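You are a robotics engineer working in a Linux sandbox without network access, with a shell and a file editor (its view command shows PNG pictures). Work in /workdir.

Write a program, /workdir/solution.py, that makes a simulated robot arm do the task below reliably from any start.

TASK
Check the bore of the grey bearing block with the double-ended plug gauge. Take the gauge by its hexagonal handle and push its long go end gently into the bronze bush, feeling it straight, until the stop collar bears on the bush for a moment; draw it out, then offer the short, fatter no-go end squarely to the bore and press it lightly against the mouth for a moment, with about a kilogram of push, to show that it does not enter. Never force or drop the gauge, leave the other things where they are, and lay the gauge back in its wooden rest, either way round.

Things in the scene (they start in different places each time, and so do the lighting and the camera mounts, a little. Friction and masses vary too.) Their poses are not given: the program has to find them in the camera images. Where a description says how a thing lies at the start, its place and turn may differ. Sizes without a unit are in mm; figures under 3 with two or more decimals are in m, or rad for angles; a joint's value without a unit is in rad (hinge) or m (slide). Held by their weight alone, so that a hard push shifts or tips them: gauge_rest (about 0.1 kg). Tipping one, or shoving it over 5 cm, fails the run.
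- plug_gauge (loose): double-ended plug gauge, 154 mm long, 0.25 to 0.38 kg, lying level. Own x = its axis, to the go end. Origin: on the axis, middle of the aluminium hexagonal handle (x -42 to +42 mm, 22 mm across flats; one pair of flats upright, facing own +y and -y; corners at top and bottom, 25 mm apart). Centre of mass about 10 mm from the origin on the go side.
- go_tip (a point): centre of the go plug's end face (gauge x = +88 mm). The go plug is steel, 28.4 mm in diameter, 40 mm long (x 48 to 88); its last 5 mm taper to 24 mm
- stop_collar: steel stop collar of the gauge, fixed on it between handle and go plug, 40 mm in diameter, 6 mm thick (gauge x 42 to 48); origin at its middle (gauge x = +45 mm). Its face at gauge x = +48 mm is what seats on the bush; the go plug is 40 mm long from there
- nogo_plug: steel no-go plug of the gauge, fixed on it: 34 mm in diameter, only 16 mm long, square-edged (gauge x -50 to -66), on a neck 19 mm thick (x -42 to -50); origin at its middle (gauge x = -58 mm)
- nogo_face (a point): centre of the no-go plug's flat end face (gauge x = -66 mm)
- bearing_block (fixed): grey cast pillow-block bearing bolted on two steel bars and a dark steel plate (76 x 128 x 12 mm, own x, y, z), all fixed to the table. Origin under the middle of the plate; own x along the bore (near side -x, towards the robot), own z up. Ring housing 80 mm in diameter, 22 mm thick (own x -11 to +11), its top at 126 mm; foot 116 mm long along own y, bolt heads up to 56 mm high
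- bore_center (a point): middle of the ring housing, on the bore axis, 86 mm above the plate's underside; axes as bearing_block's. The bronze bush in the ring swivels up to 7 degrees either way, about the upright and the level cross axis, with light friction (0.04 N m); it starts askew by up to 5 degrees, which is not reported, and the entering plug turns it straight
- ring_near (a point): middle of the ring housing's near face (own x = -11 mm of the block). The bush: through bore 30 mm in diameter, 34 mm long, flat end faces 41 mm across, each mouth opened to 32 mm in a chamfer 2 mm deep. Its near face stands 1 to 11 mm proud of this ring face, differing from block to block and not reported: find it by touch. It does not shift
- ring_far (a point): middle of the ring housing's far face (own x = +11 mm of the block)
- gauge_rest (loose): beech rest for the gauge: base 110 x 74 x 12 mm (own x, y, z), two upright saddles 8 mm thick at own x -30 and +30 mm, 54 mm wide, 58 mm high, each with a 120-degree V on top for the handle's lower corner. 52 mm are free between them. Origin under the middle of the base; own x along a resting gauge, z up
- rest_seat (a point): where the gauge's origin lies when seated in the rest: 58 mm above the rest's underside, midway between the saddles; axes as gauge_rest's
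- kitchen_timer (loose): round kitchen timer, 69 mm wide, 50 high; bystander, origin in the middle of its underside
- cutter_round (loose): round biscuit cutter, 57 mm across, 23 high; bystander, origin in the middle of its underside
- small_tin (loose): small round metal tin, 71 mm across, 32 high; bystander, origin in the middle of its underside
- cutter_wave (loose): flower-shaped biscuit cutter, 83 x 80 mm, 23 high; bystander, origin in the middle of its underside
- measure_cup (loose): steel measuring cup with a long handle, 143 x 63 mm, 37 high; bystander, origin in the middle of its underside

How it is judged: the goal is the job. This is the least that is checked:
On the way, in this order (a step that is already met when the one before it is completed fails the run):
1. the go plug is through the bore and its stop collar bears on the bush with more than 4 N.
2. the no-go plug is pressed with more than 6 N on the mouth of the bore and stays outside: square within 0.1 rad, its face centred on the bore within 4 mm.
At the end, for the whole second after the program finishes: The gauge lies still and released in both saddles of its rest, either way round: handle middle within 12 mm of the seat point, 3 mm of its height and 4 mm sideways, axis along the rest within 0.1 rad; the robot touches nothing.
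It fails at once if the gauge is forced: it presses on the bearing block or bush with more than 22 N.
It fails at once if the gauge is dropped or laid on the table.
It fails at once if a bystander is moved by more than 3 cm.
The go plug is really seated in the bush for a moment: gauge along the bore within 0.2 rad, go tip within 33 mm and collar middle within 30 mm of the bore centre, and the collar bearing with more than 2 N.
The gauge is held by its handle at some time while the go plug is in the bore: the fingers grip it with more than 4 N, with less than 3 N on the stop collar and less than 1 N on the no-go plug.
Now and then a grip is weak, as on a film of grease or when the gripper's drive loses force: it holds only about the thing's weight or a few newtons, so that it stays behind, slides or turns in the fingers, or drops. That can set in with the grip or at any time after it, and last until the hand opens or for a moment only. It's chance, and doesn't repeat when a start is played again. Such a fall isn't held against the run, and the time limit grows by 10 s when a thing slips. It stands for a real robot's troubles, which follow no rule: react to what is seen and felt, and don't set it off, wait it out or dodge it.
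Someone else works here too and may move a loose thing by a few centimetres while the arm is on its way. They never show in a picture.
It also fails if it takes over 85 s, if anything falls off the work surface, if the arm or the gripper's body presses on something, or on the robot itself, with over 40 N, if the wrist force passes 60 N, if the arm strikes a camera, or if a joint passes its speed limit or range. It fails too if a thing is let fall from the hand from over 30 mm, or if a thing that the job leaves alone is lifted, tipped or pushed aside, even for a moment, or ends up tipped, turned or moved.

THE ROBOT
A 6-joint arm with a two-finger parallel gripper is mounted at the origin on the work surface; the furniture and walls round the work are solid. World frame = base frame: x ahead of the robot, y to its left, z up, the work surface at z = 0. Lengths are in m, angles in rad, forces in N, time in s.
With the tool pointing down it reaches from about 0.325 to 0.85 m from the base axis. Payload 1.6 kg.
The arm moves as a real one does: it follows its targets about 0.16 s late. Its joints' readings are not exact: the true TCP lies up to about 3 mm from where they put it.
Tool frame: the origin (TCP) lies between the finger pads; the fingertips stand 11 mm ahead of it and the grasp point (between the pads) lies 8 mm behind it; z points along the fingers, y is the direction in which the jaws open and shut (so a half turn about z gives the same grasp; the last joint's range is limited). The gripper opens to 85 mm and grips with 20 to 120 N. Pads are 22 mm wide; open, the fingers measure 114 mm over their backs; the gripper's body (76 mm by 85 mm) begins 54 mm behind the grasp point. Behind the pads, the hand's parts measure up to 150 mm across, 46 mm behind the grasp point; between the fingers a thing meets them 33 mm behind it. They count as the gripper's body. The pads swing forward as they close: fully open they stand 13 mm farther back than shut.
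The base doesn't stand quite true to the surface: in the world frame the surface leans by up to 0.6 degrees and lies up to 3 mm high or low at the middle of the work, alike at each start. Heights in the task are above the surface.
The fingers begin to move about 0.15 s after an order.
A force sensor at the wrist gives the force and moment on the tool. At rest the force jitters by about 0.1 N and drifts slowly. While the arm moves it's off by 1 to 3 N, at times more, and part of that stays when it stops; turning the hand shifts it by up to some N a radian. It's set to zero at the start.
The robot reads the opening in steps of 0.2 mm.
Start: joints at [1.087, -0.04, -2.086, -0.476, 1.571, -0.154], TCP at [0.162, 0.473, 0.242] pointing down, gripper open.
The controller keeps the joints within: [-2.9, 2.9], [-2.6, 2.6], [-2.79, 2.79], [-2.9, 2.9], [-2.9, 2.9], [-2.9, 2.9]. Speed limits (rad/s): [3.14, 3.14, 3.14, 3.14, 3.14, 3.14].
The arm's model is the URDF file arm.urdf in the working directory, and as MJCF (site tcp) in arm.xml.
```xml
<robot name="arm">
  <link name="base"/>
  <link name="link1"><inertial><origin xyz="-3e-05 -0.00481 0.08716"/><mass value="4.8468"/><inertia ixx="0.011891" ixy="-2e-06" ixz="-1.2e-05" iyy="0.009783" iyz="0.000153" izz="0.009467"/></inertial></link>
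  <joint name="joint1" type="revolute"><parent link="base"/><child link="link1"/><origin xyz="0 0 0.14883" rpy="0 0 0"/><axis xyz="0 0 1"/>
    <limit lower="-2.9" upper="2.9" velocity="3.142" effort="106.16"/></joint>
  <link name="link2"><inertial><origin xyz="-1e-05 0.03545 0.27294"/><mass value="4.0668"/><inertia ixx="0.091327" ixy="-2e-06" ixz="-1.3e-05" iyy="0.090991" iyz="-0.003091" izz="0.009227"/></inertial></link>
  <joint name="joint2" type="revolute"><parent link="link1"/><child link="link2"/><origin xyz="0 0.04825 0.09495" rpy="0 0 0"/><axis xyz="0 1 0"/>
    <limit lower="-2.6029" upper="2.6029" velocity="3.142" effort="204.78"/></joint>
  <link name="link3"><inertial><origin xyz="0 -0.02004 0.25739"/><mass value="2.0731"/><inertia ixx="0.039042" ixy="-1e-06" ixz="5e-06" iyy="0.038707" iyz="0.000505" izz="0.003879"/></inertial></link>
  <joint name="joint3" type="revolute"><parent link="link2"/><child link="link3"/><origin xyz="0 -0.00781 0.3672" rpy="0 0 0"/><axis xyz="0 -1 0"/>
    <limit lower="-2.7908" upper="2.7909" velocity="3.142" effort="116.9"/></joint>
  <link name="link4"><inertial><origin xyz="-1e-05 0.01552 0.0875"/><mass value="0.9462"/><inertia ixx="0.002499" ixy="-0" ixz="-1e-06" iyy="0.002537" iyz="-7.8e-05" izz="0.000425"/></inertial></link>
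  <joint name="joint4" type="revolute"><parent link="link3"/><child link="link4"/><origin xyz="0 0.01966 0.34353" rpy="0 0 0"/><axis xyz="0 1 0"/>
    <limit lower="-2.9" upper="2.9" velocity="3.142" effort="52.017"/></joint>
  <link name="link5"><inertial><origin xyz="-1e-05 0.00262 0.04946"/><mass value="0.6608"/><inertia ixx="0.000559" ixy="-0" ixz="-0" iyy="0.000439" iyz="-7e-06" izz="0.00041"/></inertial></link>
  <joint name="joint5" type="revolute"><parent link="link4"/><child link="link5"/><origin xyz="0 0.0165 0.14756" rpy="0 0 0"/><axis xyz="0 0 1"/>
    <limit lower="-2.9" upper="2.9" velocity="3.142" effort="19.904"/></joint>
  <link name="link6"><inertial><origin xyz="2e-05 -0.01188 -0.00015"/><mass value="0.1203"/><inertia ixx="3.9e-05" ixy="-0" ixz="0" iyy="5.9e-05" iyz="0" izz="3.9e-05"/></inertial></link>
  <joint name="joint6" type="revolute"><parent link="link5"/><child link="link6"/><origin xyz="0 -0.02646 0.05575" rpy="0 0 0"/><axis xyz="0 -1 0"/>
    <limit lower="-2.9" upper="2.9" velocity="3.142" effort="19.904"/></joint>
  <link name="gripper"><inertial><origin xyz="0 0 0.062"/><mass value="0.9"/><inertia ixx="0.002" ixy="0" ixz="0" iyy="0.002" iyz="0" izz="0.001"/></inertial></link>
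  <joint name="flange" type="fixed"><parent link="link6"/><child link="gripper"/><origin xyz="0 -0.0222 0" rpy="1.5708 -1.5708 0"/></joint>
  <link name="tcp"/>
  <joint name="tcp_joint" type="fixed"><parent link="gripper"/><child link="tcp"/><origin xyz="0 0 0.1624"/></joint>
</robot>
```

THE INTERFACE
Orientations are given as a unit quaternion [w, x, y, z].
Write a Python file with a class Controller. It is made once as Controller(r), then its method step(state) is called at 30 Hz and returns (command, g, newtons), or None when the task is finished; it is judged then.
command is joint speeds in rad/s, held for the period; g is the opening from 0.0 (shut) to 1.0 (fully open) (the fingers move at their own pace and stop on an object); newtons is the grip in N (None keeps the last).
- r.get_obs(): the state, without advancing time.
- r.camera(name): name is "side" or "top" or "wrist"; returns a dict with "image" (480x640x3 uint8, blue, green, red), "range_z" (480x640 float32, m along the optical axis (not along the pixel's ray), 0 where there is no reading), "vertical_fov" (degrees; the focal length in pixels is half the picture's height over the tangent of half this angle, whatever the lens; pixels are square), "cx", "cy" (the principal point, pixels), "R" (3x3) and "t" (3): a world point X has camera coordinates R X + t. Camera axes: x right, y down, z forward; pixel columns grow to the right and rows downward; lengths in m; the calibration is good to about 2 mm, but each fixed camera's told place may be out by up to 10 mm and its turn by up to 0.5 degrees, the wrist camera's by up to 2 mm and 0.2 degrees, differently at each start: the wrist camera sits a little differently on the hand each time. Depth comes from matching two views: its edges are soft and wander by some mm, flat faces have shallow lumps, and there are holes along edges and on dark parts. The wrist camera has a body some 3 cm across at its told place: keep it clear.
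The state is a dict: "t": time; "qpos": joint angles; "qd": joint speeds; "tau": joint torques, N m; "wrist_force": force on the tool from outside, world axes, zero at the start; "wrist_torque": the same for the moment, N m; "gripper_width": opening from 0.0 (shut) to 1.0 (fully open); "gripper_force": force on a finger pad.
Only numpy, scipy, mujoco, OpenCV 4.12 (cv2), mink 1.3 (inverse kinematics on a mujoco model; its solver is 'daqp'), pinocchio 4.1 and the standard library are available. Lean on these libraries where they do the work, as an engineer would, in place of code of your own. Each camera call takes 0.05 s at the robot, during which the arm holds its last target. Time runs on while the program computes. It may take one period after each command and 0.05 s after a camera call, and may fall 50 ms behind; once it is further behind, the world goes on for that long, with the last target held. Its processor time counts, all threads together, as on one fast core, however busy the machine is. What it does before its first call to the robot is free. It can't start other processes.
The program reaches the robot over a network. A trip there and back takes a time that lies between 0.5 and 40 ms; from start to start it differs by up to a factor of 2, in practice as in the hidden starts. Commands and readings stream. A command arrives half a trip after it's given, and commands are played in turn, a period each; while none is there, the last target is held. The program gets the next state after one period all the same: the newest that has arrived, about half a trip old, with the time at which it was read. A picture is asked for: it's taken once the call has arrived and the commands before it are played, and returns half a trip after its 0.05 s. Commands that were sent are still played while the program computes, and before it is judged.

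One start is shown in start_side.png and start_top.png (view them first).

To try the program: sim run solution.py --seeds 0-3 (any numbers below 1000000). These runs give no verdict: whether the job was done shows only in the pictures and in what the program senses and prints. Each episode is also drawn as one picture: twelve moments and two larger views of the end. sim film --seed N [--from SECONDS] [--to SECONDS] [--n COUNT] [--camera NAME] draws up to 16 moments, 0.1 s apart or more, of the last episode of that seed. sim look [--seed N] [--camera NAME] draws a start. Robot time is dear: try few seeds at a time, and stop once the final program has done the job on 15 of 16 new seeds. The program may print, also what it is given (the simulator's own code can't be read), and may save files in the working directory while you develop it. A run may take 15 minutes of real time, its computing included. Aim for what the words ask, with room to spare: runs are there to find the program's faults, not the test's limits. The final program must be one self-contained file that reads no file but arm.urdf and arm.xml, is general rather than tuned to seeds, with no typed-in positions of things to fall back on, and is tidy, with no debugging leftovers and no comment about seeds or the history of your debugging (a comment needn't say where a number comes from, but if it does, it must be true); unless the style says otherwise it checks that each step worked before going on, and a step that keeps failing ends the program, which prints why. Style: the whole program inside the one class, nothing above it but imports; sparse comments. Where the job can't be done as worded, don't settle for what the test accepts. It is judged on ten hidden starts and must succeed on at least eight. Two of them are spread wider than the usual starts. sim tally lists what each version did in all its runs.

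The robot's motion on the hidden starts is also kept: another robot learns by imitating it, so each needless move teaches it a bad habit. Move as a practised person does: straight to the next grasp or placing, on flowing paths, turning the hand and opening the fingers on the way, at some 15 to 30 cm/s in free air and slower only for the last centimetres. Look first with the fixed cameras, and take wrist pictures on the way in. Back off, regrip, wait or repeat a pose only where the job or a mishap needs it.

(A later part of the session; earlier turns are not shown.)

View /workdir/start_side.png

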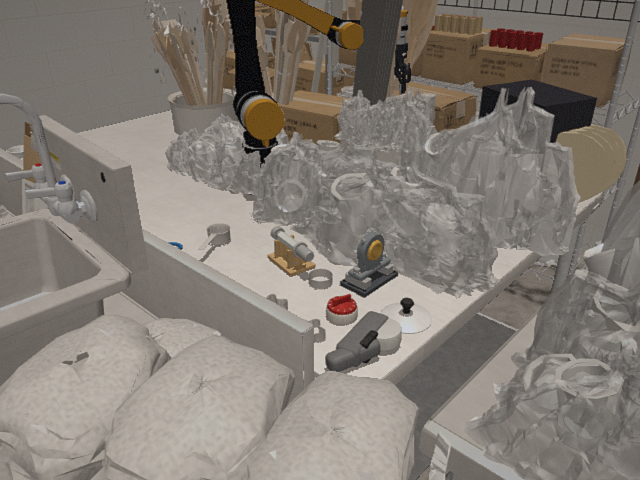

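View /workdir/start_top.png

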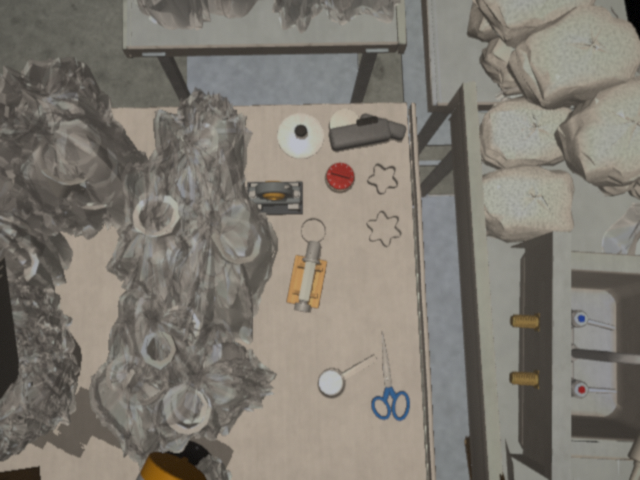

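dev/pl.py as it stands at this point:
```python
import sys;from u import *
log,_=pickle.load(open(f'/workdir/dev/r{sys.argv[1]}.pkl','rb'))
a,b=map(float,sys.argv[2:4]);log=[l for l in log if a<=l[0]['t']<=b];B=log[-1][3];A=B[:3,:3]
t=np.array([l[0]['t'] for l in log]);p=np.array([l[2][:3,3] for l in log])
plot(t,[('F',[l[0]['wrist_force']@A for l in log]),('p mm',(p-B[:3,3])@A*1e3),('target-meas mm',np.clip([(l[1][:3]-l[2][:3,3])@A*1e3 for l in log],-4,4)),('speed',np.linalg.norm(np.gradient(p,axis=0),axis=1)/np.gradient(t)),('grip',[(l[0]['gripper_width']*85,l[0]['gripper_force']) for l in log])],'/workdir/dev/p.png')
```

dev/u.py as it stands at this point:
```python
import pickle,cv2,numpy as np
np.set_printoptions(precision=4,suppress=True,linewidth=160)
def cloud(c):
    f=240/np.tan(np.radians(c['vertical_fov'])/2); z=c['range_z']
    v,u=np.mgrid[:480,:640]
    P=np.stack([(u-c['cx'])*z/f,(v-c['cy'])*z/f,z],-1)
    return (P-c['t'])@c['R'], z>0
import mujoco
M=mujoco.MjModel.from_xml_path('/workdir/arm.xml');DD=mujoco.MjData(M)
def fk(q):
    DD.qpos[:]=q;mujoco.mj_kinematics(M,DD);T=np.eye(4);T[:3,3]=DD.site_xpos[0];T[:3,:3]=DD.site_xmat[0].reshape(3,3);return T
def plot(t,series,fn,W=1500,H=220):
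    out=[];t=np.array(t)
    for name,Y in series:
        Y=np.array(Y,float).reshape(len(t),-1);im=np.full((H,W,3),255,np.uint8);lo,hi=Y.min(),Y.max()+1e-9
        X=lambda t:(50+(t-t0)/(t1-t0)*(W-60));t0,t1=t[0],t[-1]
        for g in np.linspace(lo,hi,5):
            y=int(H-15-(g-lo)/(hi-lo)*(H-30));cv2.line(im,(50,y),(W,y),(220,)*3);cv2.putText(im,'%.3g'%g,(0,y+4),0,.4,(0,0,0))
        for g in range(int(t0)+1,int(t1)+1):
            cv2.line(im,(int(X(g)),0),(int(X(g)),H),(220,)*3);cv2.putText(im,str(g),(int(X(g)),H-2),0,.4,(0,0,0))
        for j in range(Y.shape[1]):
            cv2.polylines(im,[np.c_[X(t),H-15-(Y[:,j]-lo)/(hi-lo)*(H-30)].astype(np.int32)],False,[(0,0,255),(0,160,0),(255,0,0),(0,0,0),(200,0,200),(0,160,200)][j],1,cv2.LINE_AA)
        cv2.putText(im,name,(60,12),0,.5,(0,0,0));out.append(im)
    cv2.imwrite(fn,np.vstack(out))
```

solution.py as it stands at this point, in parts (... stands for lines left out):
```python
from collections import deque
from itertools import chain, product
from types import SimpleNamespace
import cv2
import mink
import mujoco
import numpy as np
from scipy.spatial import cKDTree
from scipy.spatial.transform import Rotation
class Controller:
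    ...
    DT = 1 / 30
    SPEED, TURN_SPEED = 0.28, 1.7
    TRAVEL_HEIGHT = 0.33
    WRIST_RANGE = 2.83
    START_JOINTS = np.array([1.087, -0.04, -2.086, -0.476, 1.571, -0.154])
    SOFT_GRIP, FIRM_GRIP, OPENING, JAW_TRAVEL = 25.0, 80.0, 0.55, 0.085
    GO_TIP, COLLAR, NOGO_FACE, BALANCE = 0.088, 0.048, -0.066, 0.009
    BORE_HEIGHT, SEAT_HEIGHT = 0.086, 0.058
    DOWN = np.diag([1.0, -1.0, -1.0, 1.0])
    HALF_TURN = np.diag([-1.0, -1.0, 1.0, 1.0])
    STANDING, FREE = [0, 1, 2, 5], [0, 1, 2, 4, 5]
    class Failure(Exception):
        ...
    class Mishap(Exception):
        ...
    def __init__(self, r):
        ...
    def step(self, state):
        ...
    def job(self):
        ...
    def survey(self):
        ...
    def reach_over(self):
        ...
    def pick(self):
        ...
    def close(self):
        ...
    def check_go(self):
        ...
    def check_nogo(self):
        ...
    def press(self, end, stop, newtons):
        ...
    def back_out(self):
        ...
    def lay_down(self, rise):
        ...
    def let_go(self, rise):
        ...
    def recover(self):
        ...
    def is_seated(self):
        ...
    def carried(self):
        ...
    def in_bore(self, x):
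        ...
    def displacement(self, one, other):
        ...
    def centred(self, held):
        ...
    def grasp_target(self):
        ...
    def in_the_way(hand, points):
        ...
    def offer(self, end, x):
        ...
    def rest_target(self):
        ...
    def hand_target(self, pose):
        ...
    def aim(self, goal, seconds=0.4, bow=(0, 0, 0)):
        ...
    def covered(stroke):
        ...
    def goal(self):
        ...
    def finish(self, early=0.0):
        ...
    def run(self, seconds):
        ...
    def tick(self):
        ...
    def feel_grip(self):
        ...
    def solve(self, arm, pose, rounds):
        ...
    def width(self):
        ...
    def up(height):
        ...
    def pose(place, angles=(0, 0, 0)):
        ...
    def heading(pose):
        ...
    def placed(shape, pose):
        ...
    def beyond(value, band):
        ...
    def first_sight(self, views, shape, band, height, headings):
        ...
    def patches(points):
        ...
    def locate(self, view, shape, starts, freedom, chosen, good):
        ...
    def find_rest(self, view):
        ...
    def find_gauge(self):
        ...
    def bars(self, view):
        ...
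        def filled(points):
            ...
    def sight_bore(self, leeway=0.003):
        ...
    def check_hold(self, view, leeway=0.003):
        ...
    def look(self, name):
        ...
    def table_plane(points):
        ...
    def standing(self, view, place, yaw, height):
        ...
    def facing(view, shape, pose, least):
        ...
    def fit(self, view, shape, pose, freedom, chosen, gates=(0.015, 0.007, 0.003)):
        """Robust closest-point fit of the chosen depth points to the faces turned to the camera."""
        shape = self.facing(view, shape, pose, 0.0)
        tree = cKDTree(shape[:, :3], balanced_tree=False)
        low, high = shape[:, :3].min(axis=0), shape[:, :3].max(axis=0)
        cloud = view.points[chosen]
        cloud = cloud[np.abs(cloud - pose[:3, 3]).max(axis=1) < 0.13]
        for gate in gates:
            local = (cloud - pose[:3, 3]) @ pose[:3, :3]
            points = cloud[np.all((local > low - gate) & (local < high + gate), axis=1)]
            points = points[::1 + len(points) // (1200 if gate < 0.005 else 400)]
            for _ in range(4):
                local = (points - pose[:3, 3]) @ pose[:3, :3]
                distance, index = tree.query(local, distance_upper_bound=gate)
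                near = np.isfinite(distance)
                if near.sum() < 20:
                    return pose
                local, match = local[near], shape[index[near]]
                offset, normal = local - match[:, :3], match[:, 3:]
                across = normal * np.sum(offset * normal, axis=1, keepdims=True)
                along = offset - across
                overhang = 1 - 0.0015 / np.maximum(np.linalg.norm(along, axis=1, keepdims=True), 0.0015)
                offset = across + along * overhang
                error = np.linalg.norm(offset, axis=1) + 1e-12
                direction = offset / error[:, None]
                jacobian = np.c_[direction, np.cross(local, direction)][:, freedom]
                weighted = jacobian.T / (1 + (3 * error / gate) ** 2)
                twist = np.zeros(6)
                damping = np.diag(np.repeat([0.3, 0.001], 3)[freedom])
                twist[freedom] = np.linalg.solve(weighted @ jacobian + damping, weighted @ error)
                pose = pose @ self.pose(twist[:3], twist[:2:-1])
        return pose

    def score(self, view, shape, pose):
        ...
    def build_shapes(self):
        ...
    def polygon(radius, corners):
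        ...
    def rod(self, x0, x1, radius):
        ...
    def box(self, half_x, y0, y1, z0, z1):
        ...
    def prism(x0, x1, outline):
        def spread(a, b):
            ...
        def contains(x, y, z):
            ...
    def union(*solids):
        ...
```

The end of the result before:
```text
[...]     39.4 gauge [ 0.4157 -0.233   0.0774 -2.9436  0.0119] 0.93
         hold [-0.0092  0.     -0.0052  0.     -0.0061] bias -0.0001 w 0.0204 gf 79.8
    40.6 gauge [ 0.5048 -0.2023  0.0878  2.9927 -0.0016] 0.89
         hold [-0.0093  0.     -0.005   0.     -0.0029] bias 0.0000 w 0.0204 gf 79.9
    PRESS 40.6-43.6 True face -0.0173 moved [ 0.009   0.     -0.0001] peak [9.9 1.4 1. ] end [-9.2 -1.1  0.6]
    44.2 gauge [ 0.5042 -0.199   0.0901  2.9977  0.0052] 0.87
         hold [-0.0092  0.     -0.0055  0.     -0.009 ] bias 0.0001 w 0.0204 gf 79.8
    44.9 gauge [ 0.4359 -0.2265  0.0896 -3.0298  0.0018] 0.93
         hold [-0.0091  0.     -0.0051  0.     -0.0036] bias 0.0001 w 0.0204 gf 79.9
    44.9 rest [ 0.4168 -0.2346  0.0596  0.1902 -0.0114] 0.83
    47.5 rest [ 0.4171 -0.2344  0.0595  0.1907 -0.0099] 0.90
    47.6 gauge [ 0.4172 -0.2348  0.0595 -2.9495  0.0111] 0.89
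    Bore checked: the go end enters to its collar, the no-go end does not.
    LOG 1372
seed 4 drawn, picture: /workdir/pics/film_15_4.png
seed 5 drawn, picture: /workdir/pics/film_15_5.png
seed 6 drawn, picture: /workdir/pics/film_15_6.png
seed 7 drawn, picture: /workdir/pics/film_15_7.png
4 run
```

```bash
cd /workdir; python dev/pl.py 7 5 19.5; cp dev/p.png dev/p1.png;  python dev/pl.py 7 22 36
```

View /workdir/dev/p1.png

View /workdir/dev/p.png

View /workdir/pics/film_15_6.png

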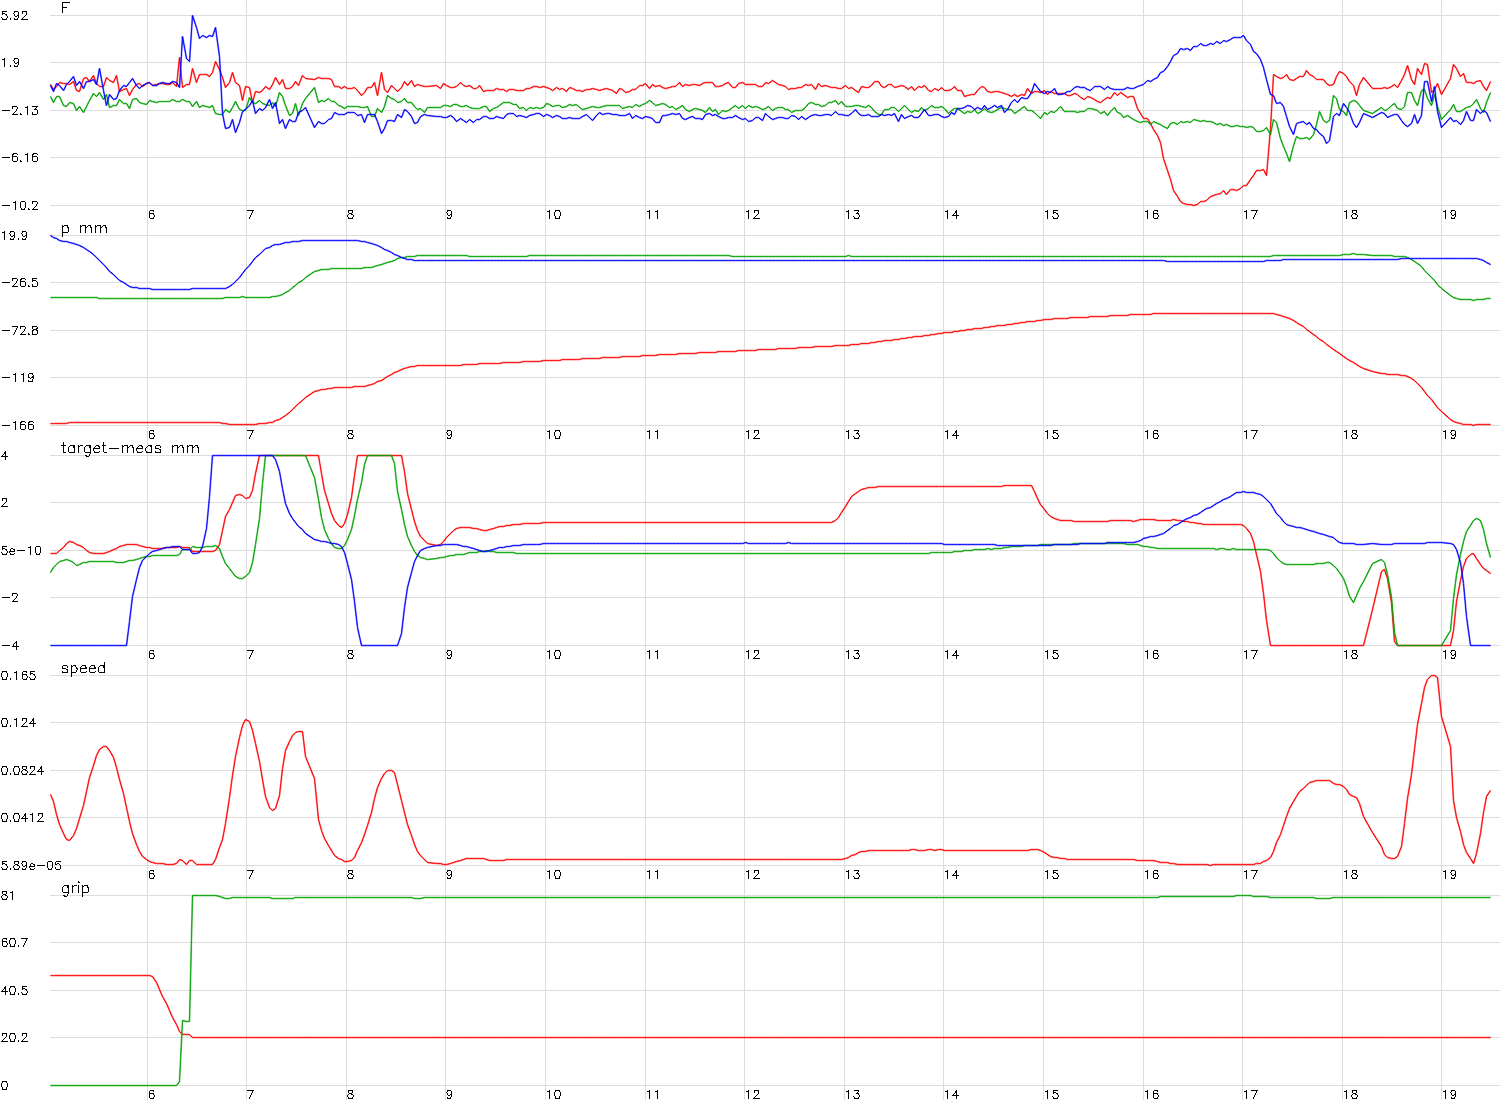

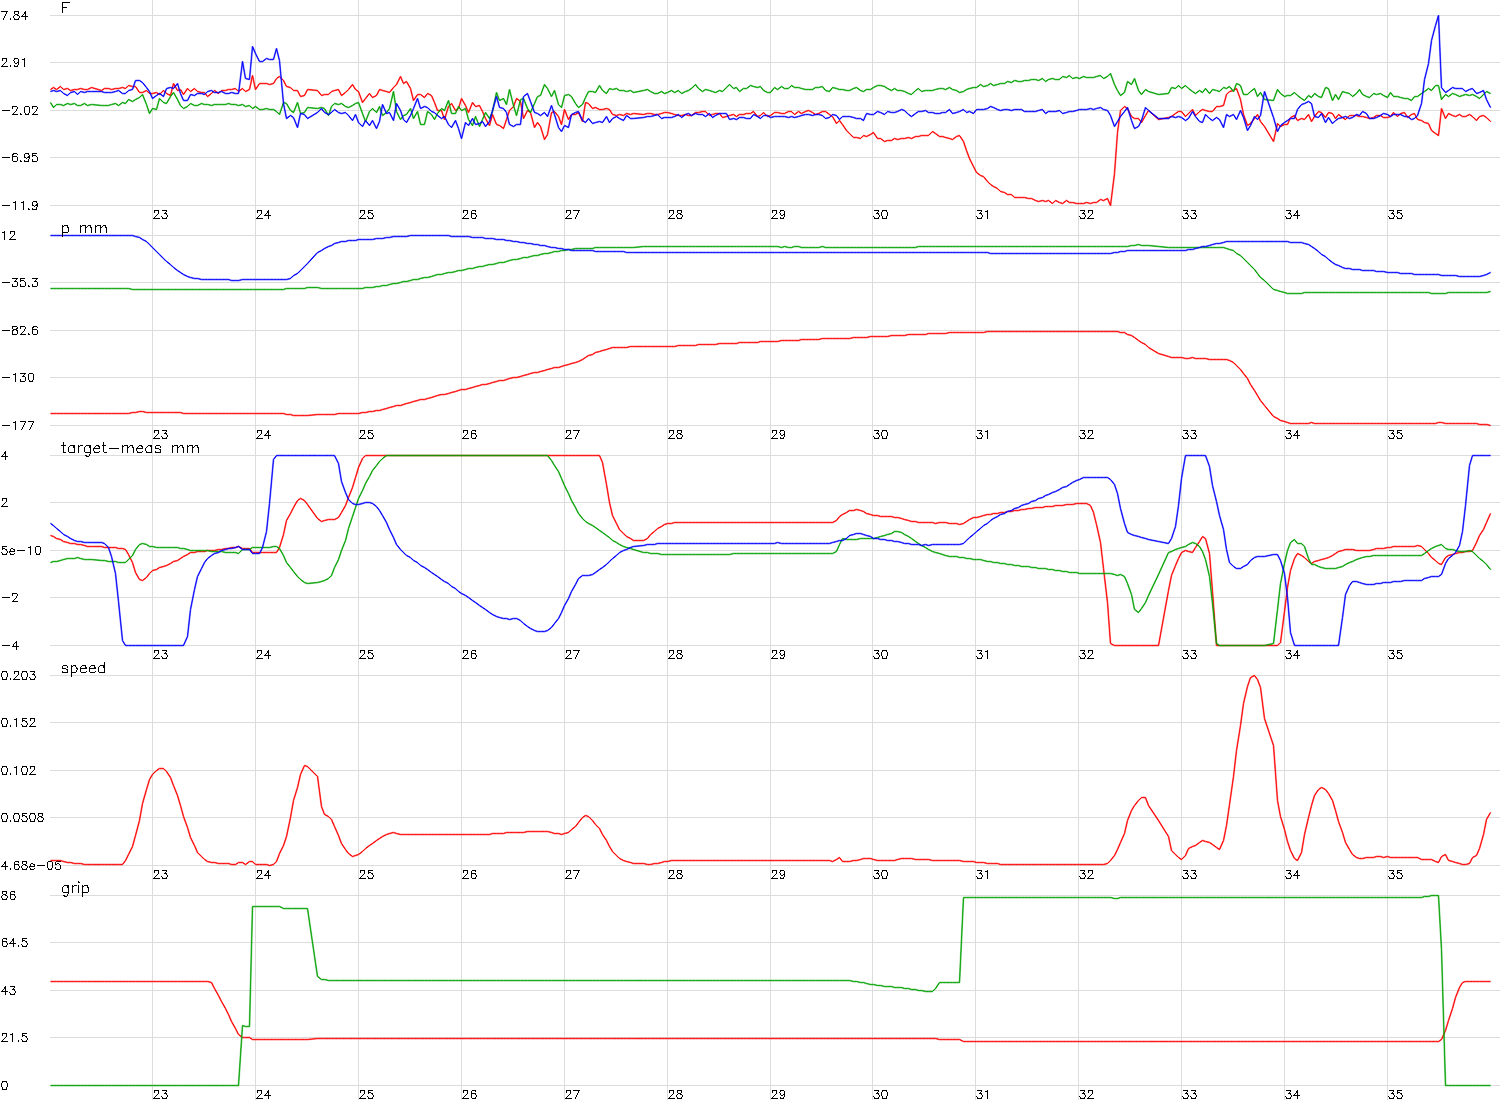

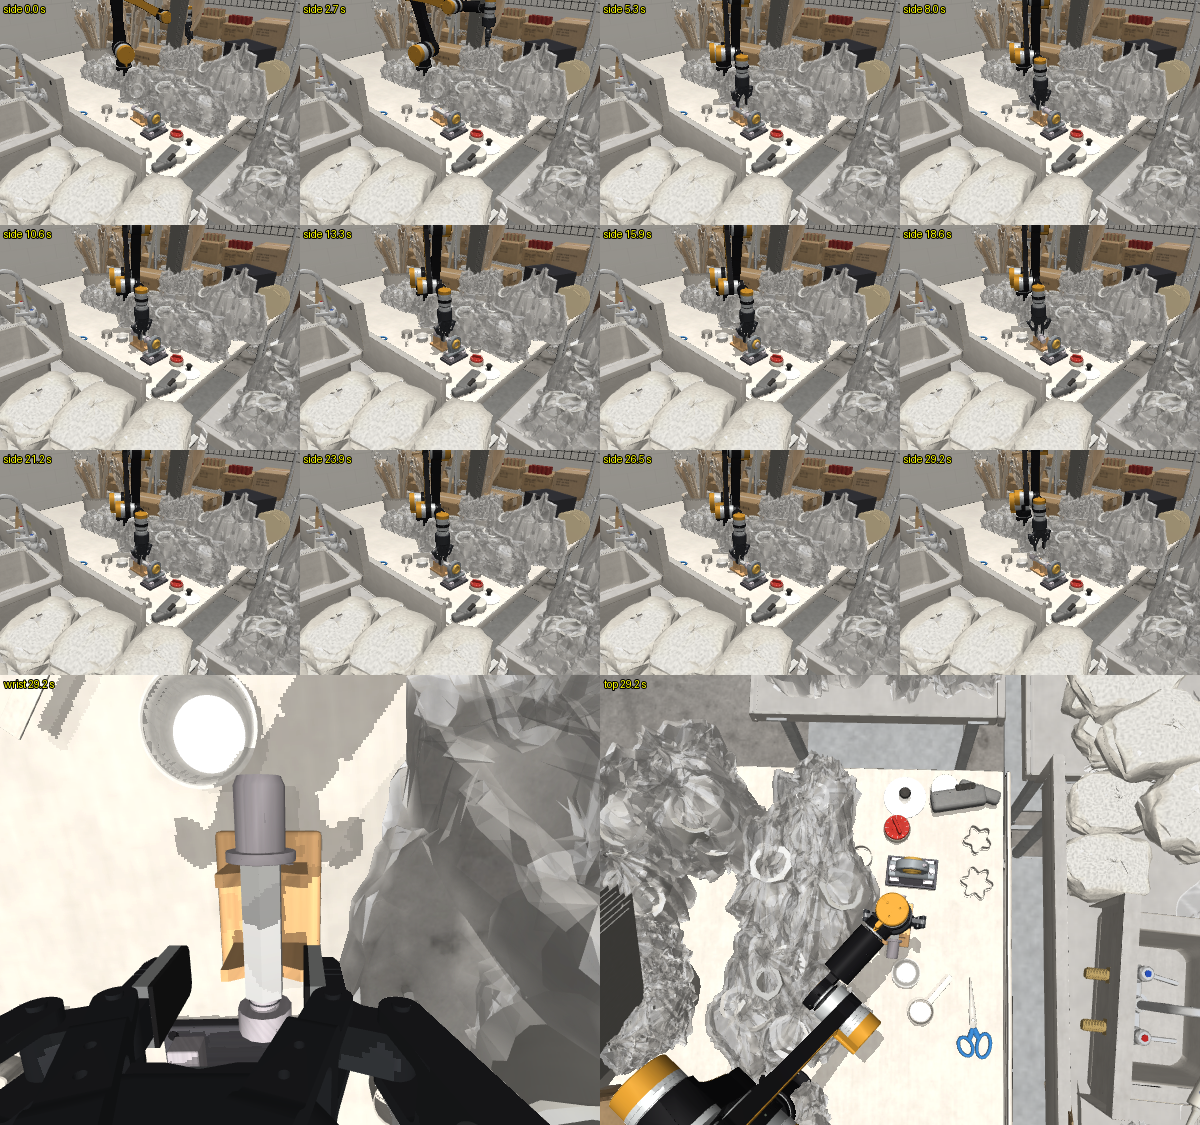

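```bash
cd /workdir; cat > dev/im.py <<'E'
import sys;from u import *
o=[]
for a in sys.argv[1:]:
    s,t=a.split(':');pics=pickle.load(open(f'/workdir/dev/r{s}.pkl','rb'))[1]
    n,tt,c=min(pics,key=lambda p:abs(p[1]-float(t)));im=c['image'].copy();cv2.putText(im,f'{s} {tt:.1f}',(5,470),0,.7,(0,255,0),2);o.append(im)
while len(o)%3:o.append(o[0]*0)
cv2.imwrite('/workdir/dev/z.png',cv2.resize(np.vstack([np.hstack(o[i:i+3]) for i in range(0,len(o),3)]),None,fx=.8,fy=.8))
E
python dev/im.py 4:8 4:9 4:23 7:7.7 7:8.9 7:18.2
```

View /workdir/dev/z.png

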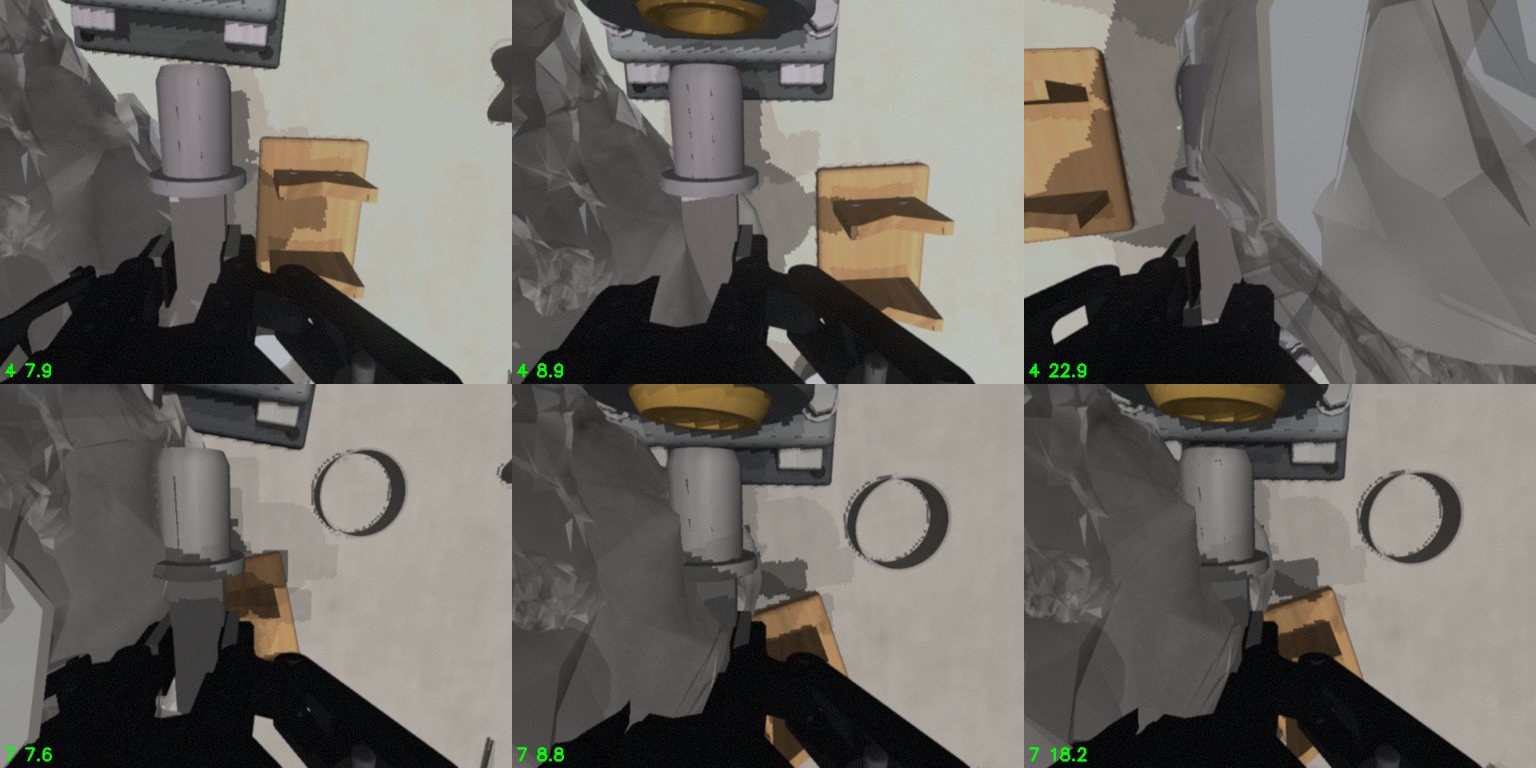

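```bash
cd /workdir; python - <<'E'
s=open('/workdir/solution.py').read()
s=s.replace('''                pose = pose @ self.pose(twist[:3], twist[:2:-1])
''','''                pose = pose @ self.pose(twist[:3], twist[:2:-1])
                self.support = 1/np.diag(np.linalg.inv(weighted @ jacobian + damping))
''').replace("(1 + (3 * error / gate) ** 2)","self.W(error/gate)")
open('/workdir/dev/solx.py','w').write(s)
E
cat > dev/t2.py <<'E'
import sys,time;sys.path[:0]=['.','dev']
from u import *
from solx import Controller
class R:
    def camera(s,n): return s.d
r=R();c=Controller(r)
W1=lambda e:1+(3*e)**2
W2=lambda e:(1+(2.5*e)**2)**2
for sd in sys.argv[1:]:
  log,pics=pickle.load(open(f'dev/r{sd}.pkl','rb'));c.mount=None;c.tcp=log[0][2];r.d=pics[2][2];c.look('wrist')
  G=c.DOWN@c.pose((-.0086,0,.0051),(0,.003,0));B=log[-1][3];print('seed',sd)
  for n,t,p in pics[3:]:
    r.d=p;v=c.look('wrist');l=min(log,key=lambda l:abs(l[0]['t']-t))
    if t<10:
      for W,g in ((W1,(.015,.007,.003)),(W2,(.015,.007,.003,.002))):
        c.W=W;T=c.fit(v,c.block_shape,B@c.pose((.004,.005,0),(.04,0,0)),c.STANDING,~v.warm&(v.height>.006),g);D=np.linalg.inv(B)@T
        print('  B %.1f'%t,(D[:3,3]*1e3).round(1),round(c.heading(D),3),c.support[:3].round(),round(c.score(v,c.block_shape,T),2),end=' |')
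      print()
    if l[0]['gripper_force']>5:
      for W,g in ((W1,(.015,.007,.003)),(W2,(.015,.007,.003,.002)),(W2,(.003,.002))):
        c.W=W;T=c.fit(v,c.gauge_shape,v.tcp@G,c.FREE,~v.warm&~v.dark,g);D=np.linalg.inv(v.tcp@G)@T
        print('  G %.1f'%t,(D[:3,3]*1e3).round(1),round(D[2,0],3),c.support[:3].round(),round(c.score(v,c.gauge_shape,T),2),end=' |')
      print()
E
OMP_NUM_THREADS=1 python dev/t2.py 4 5 6 7; time sim look --seed 10 --camera top; python -c "
import cv2,glob;print([(f,cv2.imread(f).shape) for f in glob.glob('pics/look*')])"
```

```text
seed 4
  B 4.4 [-1.4 -0.1  0.5] 0.0 [ 94.  64. 272.] 0.9 |  B 4.4 [-1.5 -0.1  0.5] 0.001 [ 67.  45. 182.] 0.9 |
  B 5.2 [-1.1 -0.5  0.7] -0.003 [164.  65. 504.] 0.89 |  B 5.2 [-1.1 -0.7  0.6] -0.005 [123.  43. 353.] 0.89 |
  B 7.9 [-0.4 -0.4  0.4] 0.001 [186.  26. 557.] 0.85 |  B 7.9 [-0.4 -0.6  0.4] 0.001 [133.  20. 382.] 0.85 |
  G 7.9 [ 0.1 -0.5  0. ] 0.001 [ 32.  43. 114.] 0.93 |  G 7.9 [ 0.2 -0.6  0.1] 0.002 [28. 32. 85.] 0.92 |  G 7.9 [ 0.2 -0.6  0.1] 0.001 [28. 32. 85.] 0.92 |
  B 8.9 [ 0.  -0.3  0.5] -0.001 [262.  12. 350.] 0.83 |  B 8.9 [-0.  -0.5  0.5] -0.0 [208.   9. 243.] 0.82 |
  G 8.9 [ 0.1 -0.5  0.2] -0.002 [30. 33. 82.] 0.92 |  G 8.9 [ 0.1 -0.5  0.2] -0.001 [27. 26. 65.] 0.93 |  G 8.9 [ 0.1 -0.4  0.2] -0.001 [28. 25. 64.] 0.94 |
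  G 19.9 [ 0.2 -0.5  0.1] -0.0 [31. 32. 81.] 0.92 |  G 19.9 [ 0.2 -0.4  0.1] 0.0 [28. 25. 63.] 0.93 |  G 19.9 [ 0.2 -0.4  0.1] -0.0 [28. 25. 62.] 0.93 |
  G 22.9 [ 0.4 -0.1 -0.3] 0.042 [16. 29. 76.] 0.85 |  G 22.9 [ 0.4 -0.8  0.1] 0.005 [14. 26. 78.] 0.85 |  G 22.9 [ 0.3 -0.7  0.1] 0.005 [13. 25. 74.] 0.86 |
  G 26.1 [ 7.  -0.3 -0.2] 0.089 [ 8. 33. 98.] 0.7 |  G 26.1 [ 0.3 -0.4 -0.1] 0.012 [16. 26. 73.] 0.86 |  G 26.1 [ 0.3 -0.4 -0.1] 0.011 [16. 25. 71.] 0.86 |
  G 27.1 [ 0.2 -0.7  0.1] -0.0 [ 32.  41. 110.] 0.93 |  G 27.1 [ 0.3 -0.6  0. ] 0.002 [27. 32. 86.] 0.93 |  G 27.1 [ 0.3 -0.5  0.1] 0.001 [28. 33. 86.] 0.93 |
seed 5
  B 4.4 [-0.6  0.1  1.4] -0.001 [ 80.  51. 192.] 0.9 |  B 4.4 [-0.7  0.   1.4] -0.001 [ 56.  33. 129.] 0.9 |
  B 5.2 [-0.9 -0.   0.8] 0.004 [ 94.  39. 317.] 0.83 |  B 5.2 [-0.9  0.   0.8] 0.001 [ 68.  27. 226.] 0.83 |
  B 7.9 [-0.2 -0.8  0.5] -0.001 [135.  22. 461.] 0.83 |  B 7.9 [-0.2 -0.8  0.5] -0.0 [ 94.  18. 321.] 0.83 |
  G 7.9 [-0.4 -1.2 -0.2] -0.001 [ 33.  39. 104.] 0.91 |  G 7.9 [-0.3 -1.1 -0.3] 0.0 [31. 29. 78.] 0.91 |  G 7.9 [-0.4 -1.2 -0.2] -0.001 [30. 29. 79.] 0.91 |
  B 9.0 [0.1 0.7 0.7] -0.003 [138.   8. 136.] 0.76 |  B 9.0 [ 0.1 -0.3  0.5] -0.006 [111.   5.  97.] 0.75 |
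  G 9.0 [-0.3 -1.1 -0.2] -0.001 [ 30.  39. 106.] 0.92 |  G 9.0 [-0.4 -1.1 -0.1] -0.002 [28. 31. 83.] 0.92 |  G 9.0 [-0.4 -1.1 -0.2] -0.001 [27. 30. 84.] 0.92 |
  G 17.0 [-0.5 -1.3 -0.2] -0.003 [ 26.  37. 102.] 0.9 |  G 17.0 [-0.5 -1.1 -0.2] -0.001 [23. 28. 78.] 0.9 |  G 17.0 [-0.5 -1.3 -0.2] -0.001 [22. 30. 80.] 0.9 |
  G 19.9 [-0.3 -1.3 -0.2] -0.0 [ 37.  37. 104.] 0.91 |  G 19.9 [-0.3 -1.1 -0.3] 0.0 [34. 29. 81.] 0.92 |  G 19.9 [-0.3 -1.1 -0.4] 0.002 [34. 29. 81.] 0.92 |
  G 22.7 [-0.2 -1.3 -0.2] 0.0 [38. 33. 93.] 0.91 |  G 22.7 [-0.4 -1.3 -0.3] 0.0 [29. 25. 71.] 0.92 |  G 22.7 [-0.4 -1.3 -0.3] 0.0 [29. 25. 71.] 0.92 |
  G 23.4 [-0.4 -1.2 -0.3] -0.001 [ 31.  39. 105.] 0.92 |  G 23.4 [-0.4 -1.1 -0.3] -0.002 [28. 30. 80.] 0.92 |  G 23.4 [-0.4 -1.1 -0.3] -0.002 [28. 30. 80.] 0.92 |
seed 6
  B 4.3 [-0.2 -0.5  0.2] 0.004 [ 63.  42. 277.] 0.83 |  B 4.3 [-0.2 -0.5  0.2] 0.001 [ 50.  34. 176.] 0.83 |
  B 5.1 [ 0.2 -1.   0.3] -0.001 [210.  17. 482.] 0.85 |  B 5.1 [ 0.2 -0.9  0.3] -0.002 [160.  13. 328.] 0.86 |
  B 7.8 [ 0.  -0.9  0.4] 0.003 [143.  11. 382.] 0.82 |  B 7.8 [ 0.  -0.7  0.5] 0.003 [104.  11. 274.] 0.83 |
  G 7.8 [ 0.2 -1.2  0.1] -0.001 [ 32.  46. 122.] 0.94 |  G 7.8 [ 0.2 -1.1  0.1] -0.002 [27. 35. 94.] 0.94 |  G 7.8 [ 0.2 -1.1  0.1] -0.002 [27. 35. 94.] 0.94 |
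  B 8.8 [ 0.  -1.   0.4] 0.0 [217.  38. 292.] 0.82 |  B 8.8 [-0.  -0.9  0.5] -0.0 [180.  38. 210.] 0.81 |
  G 8.8 [ 0.3 -1.2  0. ] -0.001 [ 31.  47. 130.] 0.94 |  G 8.8 [ 0.3 -1.2 -0. ] -0.0 [27. 34. 93.] 0.94 |  G 8.8 [ 0.3 -1.2 -0. ] -0.0 [27. 34. 93.] 0.94 |
  G 17.8 [ 0.1 -1.2 -0. ] -0.0 [ 34.  44. 122.] 0.93 |  G 17.8 [ 0.3 -1.2  0. ] -0.001 [26. 36. 99.] 0.93 |  G 17.8 [ 0.3 -1.2  0. ] -0.001 [27. 36. 99.] 0.93 |
  G 20.8 [ 0.3 -1.1  0. ] -0.001 [ 31.  46. 124.] 0.93 |  G 20.8 [ 0.3 -1.1  0. ] 0.0 [26. 35. 97.] 0.93 |  G 20.8 [ 0.3 -1.1  0. ] 0.001 [26. 35. 97.] 0.93 |
  G 24.3 [ 0.1 -1.1  0.1] -0.002 [ 33.  46. 125.] 0.93 |  G 24.3 [ 0.2 -1.2  0.1] -0.002 [27. 36. 99.] 0.93 |  G 24.3 [ 0.2 -1.2  0.1] -0.002 [27. 36. 99.] 0.93 |
  G 25.0 [ 0.4 -1.2  0.1] 0.0 [ 35.  46. 124.] 0.93 |  G 25.0 [ 0.4 -1.1 -0.1] 0.001 [30. 35. 93.] 0.93 |  G 25.0 [ 0.4 -1.1 -0.1] 0.001 [30. 35. 93.] 0.93 |
seed 7
  B 4.1 [-0.9  0.2 -0.4] 0.006 [ 76.  29. 278.] 0.82 |  B 4.1 [-0.9  0.1 -0.4] 0.006 [ 53.  20. 178.] 0.82 |
  B 4.9 [-0.2  0.   0. ] -0.001 [ 23.   0. 276.] 0.63 |  B 4.9 [-0.1 -0.5  0. ] -0.006 [ 18.   0. 195.] 0.62 |
  B 7.6 [-0.5  0.3  0.2] 0.009 [ 29.  15. 356.] 0.79 |  B 7.6 [-0.6  0.5  0.2] 0.012 [ 23.  12. 237.] 0.79 |
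  G 7.6 [0.1 0.2 0.1] 0.003 [ 29.  43. 113.] 0.93 |  G 7.6 [0.1 0.2 0.1] 0.002 [25. 35. 94.] 0.93 |  G 7.6 [0.2 0.3 0. ] 0.002 [25. 33. 90.] 0.93 |
  B 8.8 [ 0.  -0.2  0.6] -0.001 [131.   8. 195.] 0.78 |  B 8.8 [-0.   0.2  0.4] -0.001 [103.   5. 136.] 0.79 |
  G 8.8 [0.  0.6 0.8] -0.008 [34. 15. 30.] 0.92 |  G 8.8 [0.2 0.4 0.3] -0.002 [30. 10. 21.] 0.91 |  G 8.8 [0.2 0.3 0.3] -0.002 [30. 10. 21.] 0.91 |
  G 18.2 [-0.6  2.4  3. ] -0.039 [29. 16. 19.] 0.88 |  G 18.2 [0.  0.4 0.5] -0.005 [30.  9. 19.] 0.9 |  G 18.2 [0.  0.4 0.5] -0.005 [30.  9. 19.] 0.9 |
  G 18.3 [0.1 0.3 0.7] -0.006 [30. 18. 39.] 0.91 |  G 18.3 [0.2 0.5 0.7] -0.007 [27. 14. 31.] 0.91 |  G 18.3 [0.2 0.4 0.5] -0.004 [28. 15. 33.] 0.91 |
  G 19.0 [ 0.2 -0.1  0.2] 0.001 [ 40.  44. 115.] 0.93 |  G 19.0 [0.1 0.  0.2] 0.002 [33. 34. 89.] 0.93 |  G 19.0 [0.  0.1 0.1] 0.002 [34. 34. 90.] 0.93 |
  G 24.5 [-0.   0.1 -0.2] 0.003 [ 37.  43. 116.] 0.93 |  G 24.5 [-0.   0.1 -0.1] 0.002 [28. 32. 88.] 0.93 |  G 24.5 [-0.1  0.  -0.1] 0.003 [33. 35. 96.] 0.93 |
  G 27.7 [-0.1 -0.2  0. ] 0.001 [32.  7. 20.] 0.89 |  G 27.7 [-0.1 -0.4  0.2] -0.001 [27.  5. 15.] 0.87 |  G 27.7 [-0.1 -0.3  0. ] 0.002 [25.  5. 14.] 0.89 |
  G 32.7 [ 6.   0.1 -4.7] -0.029 [20.  8. 23.] 0.9 |  G 32.7 [ 5.9  0.1 -4.8] -0.029 [16.  5. 15.] 0.9 |  G 32.7 [1.2 1.1 1.6] -0.043 [5. 2. 2.] 0.42 |
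  G 32.8 [ 5.9  0.1 -4.8] -0.029 [24. 12. 36.] 0.89 |  G 32.8 [ 5.8  0.  -4.7] -0.029 [23.  9. 27.] 0.89 |  G 32.8 [-1.  -2.1  2.1] -0.042 [1. 2. 2.] 0.37 |
  G 33.8 [ 6.   0.1 -4.8] -0.026 [ 23.  50. 140.] 0.93 |  G 33.8 [ 5.8  0.2 -4.9] -0.026 [ 21.  41. 110.] 0.91 |  G 33.8 [1.4 0.7 0.5] -0.026 [8. 6. 3.] 0.36 |
  G 39.3 [-0.6 -0.1  0.1] -0.003 [ 34.  44. 119.] 0.93 |  G 39.3 [-0.6  0.   0.1] -0.003 [30. 34. 92.] 0.93 |  G 39.3 [-0.6  0.   0. ] -0.002 [31. 32. 87.] 0.93 |
  G 40.5 [-0.7 -0.1 -0.1] -0.0 [26.  7. 20.] 0.87 |  G 40.5 [-0.5  0.2 -0.3] 0.002 [24.  5. 15.] 0.87 |  G 40.5 [-0.5  0.1 -0.2] 0.001 [24.  5. 15.] 0.87 |
  G 44.1 [-0.6 -0.1  0.5] -0.008 [25.  5. 15.] 0.87 |  G 44.1 [-0.4 -0.7  0.3] -0.006 [21.  4. 10.] 0.87 |  G 44.1 [-0.5 -0.4  0.6] -0.01 [22.  4. 10.] 0.87 |
  G 44.8 [-0.5 -0.1 -0. ] -0.001 [ 34.  40. 107.] 0.93 |  G 44.8 [-0.6 -0.1  0.1] -0.001 [27. 30. 83.] 0.92 |  G 44.8 [-0.6 -0.   0.1] -0.002 [27. 32. 88.] 0.92 |
picture: /workdir/pics/look_2.png
[('pics/look_1.png', (480, 640, 3)), ('pics/look_2.png', (480, 640, 3))]

real	0m4.096s
user	0m0.024s
sys	0m0.004s
```

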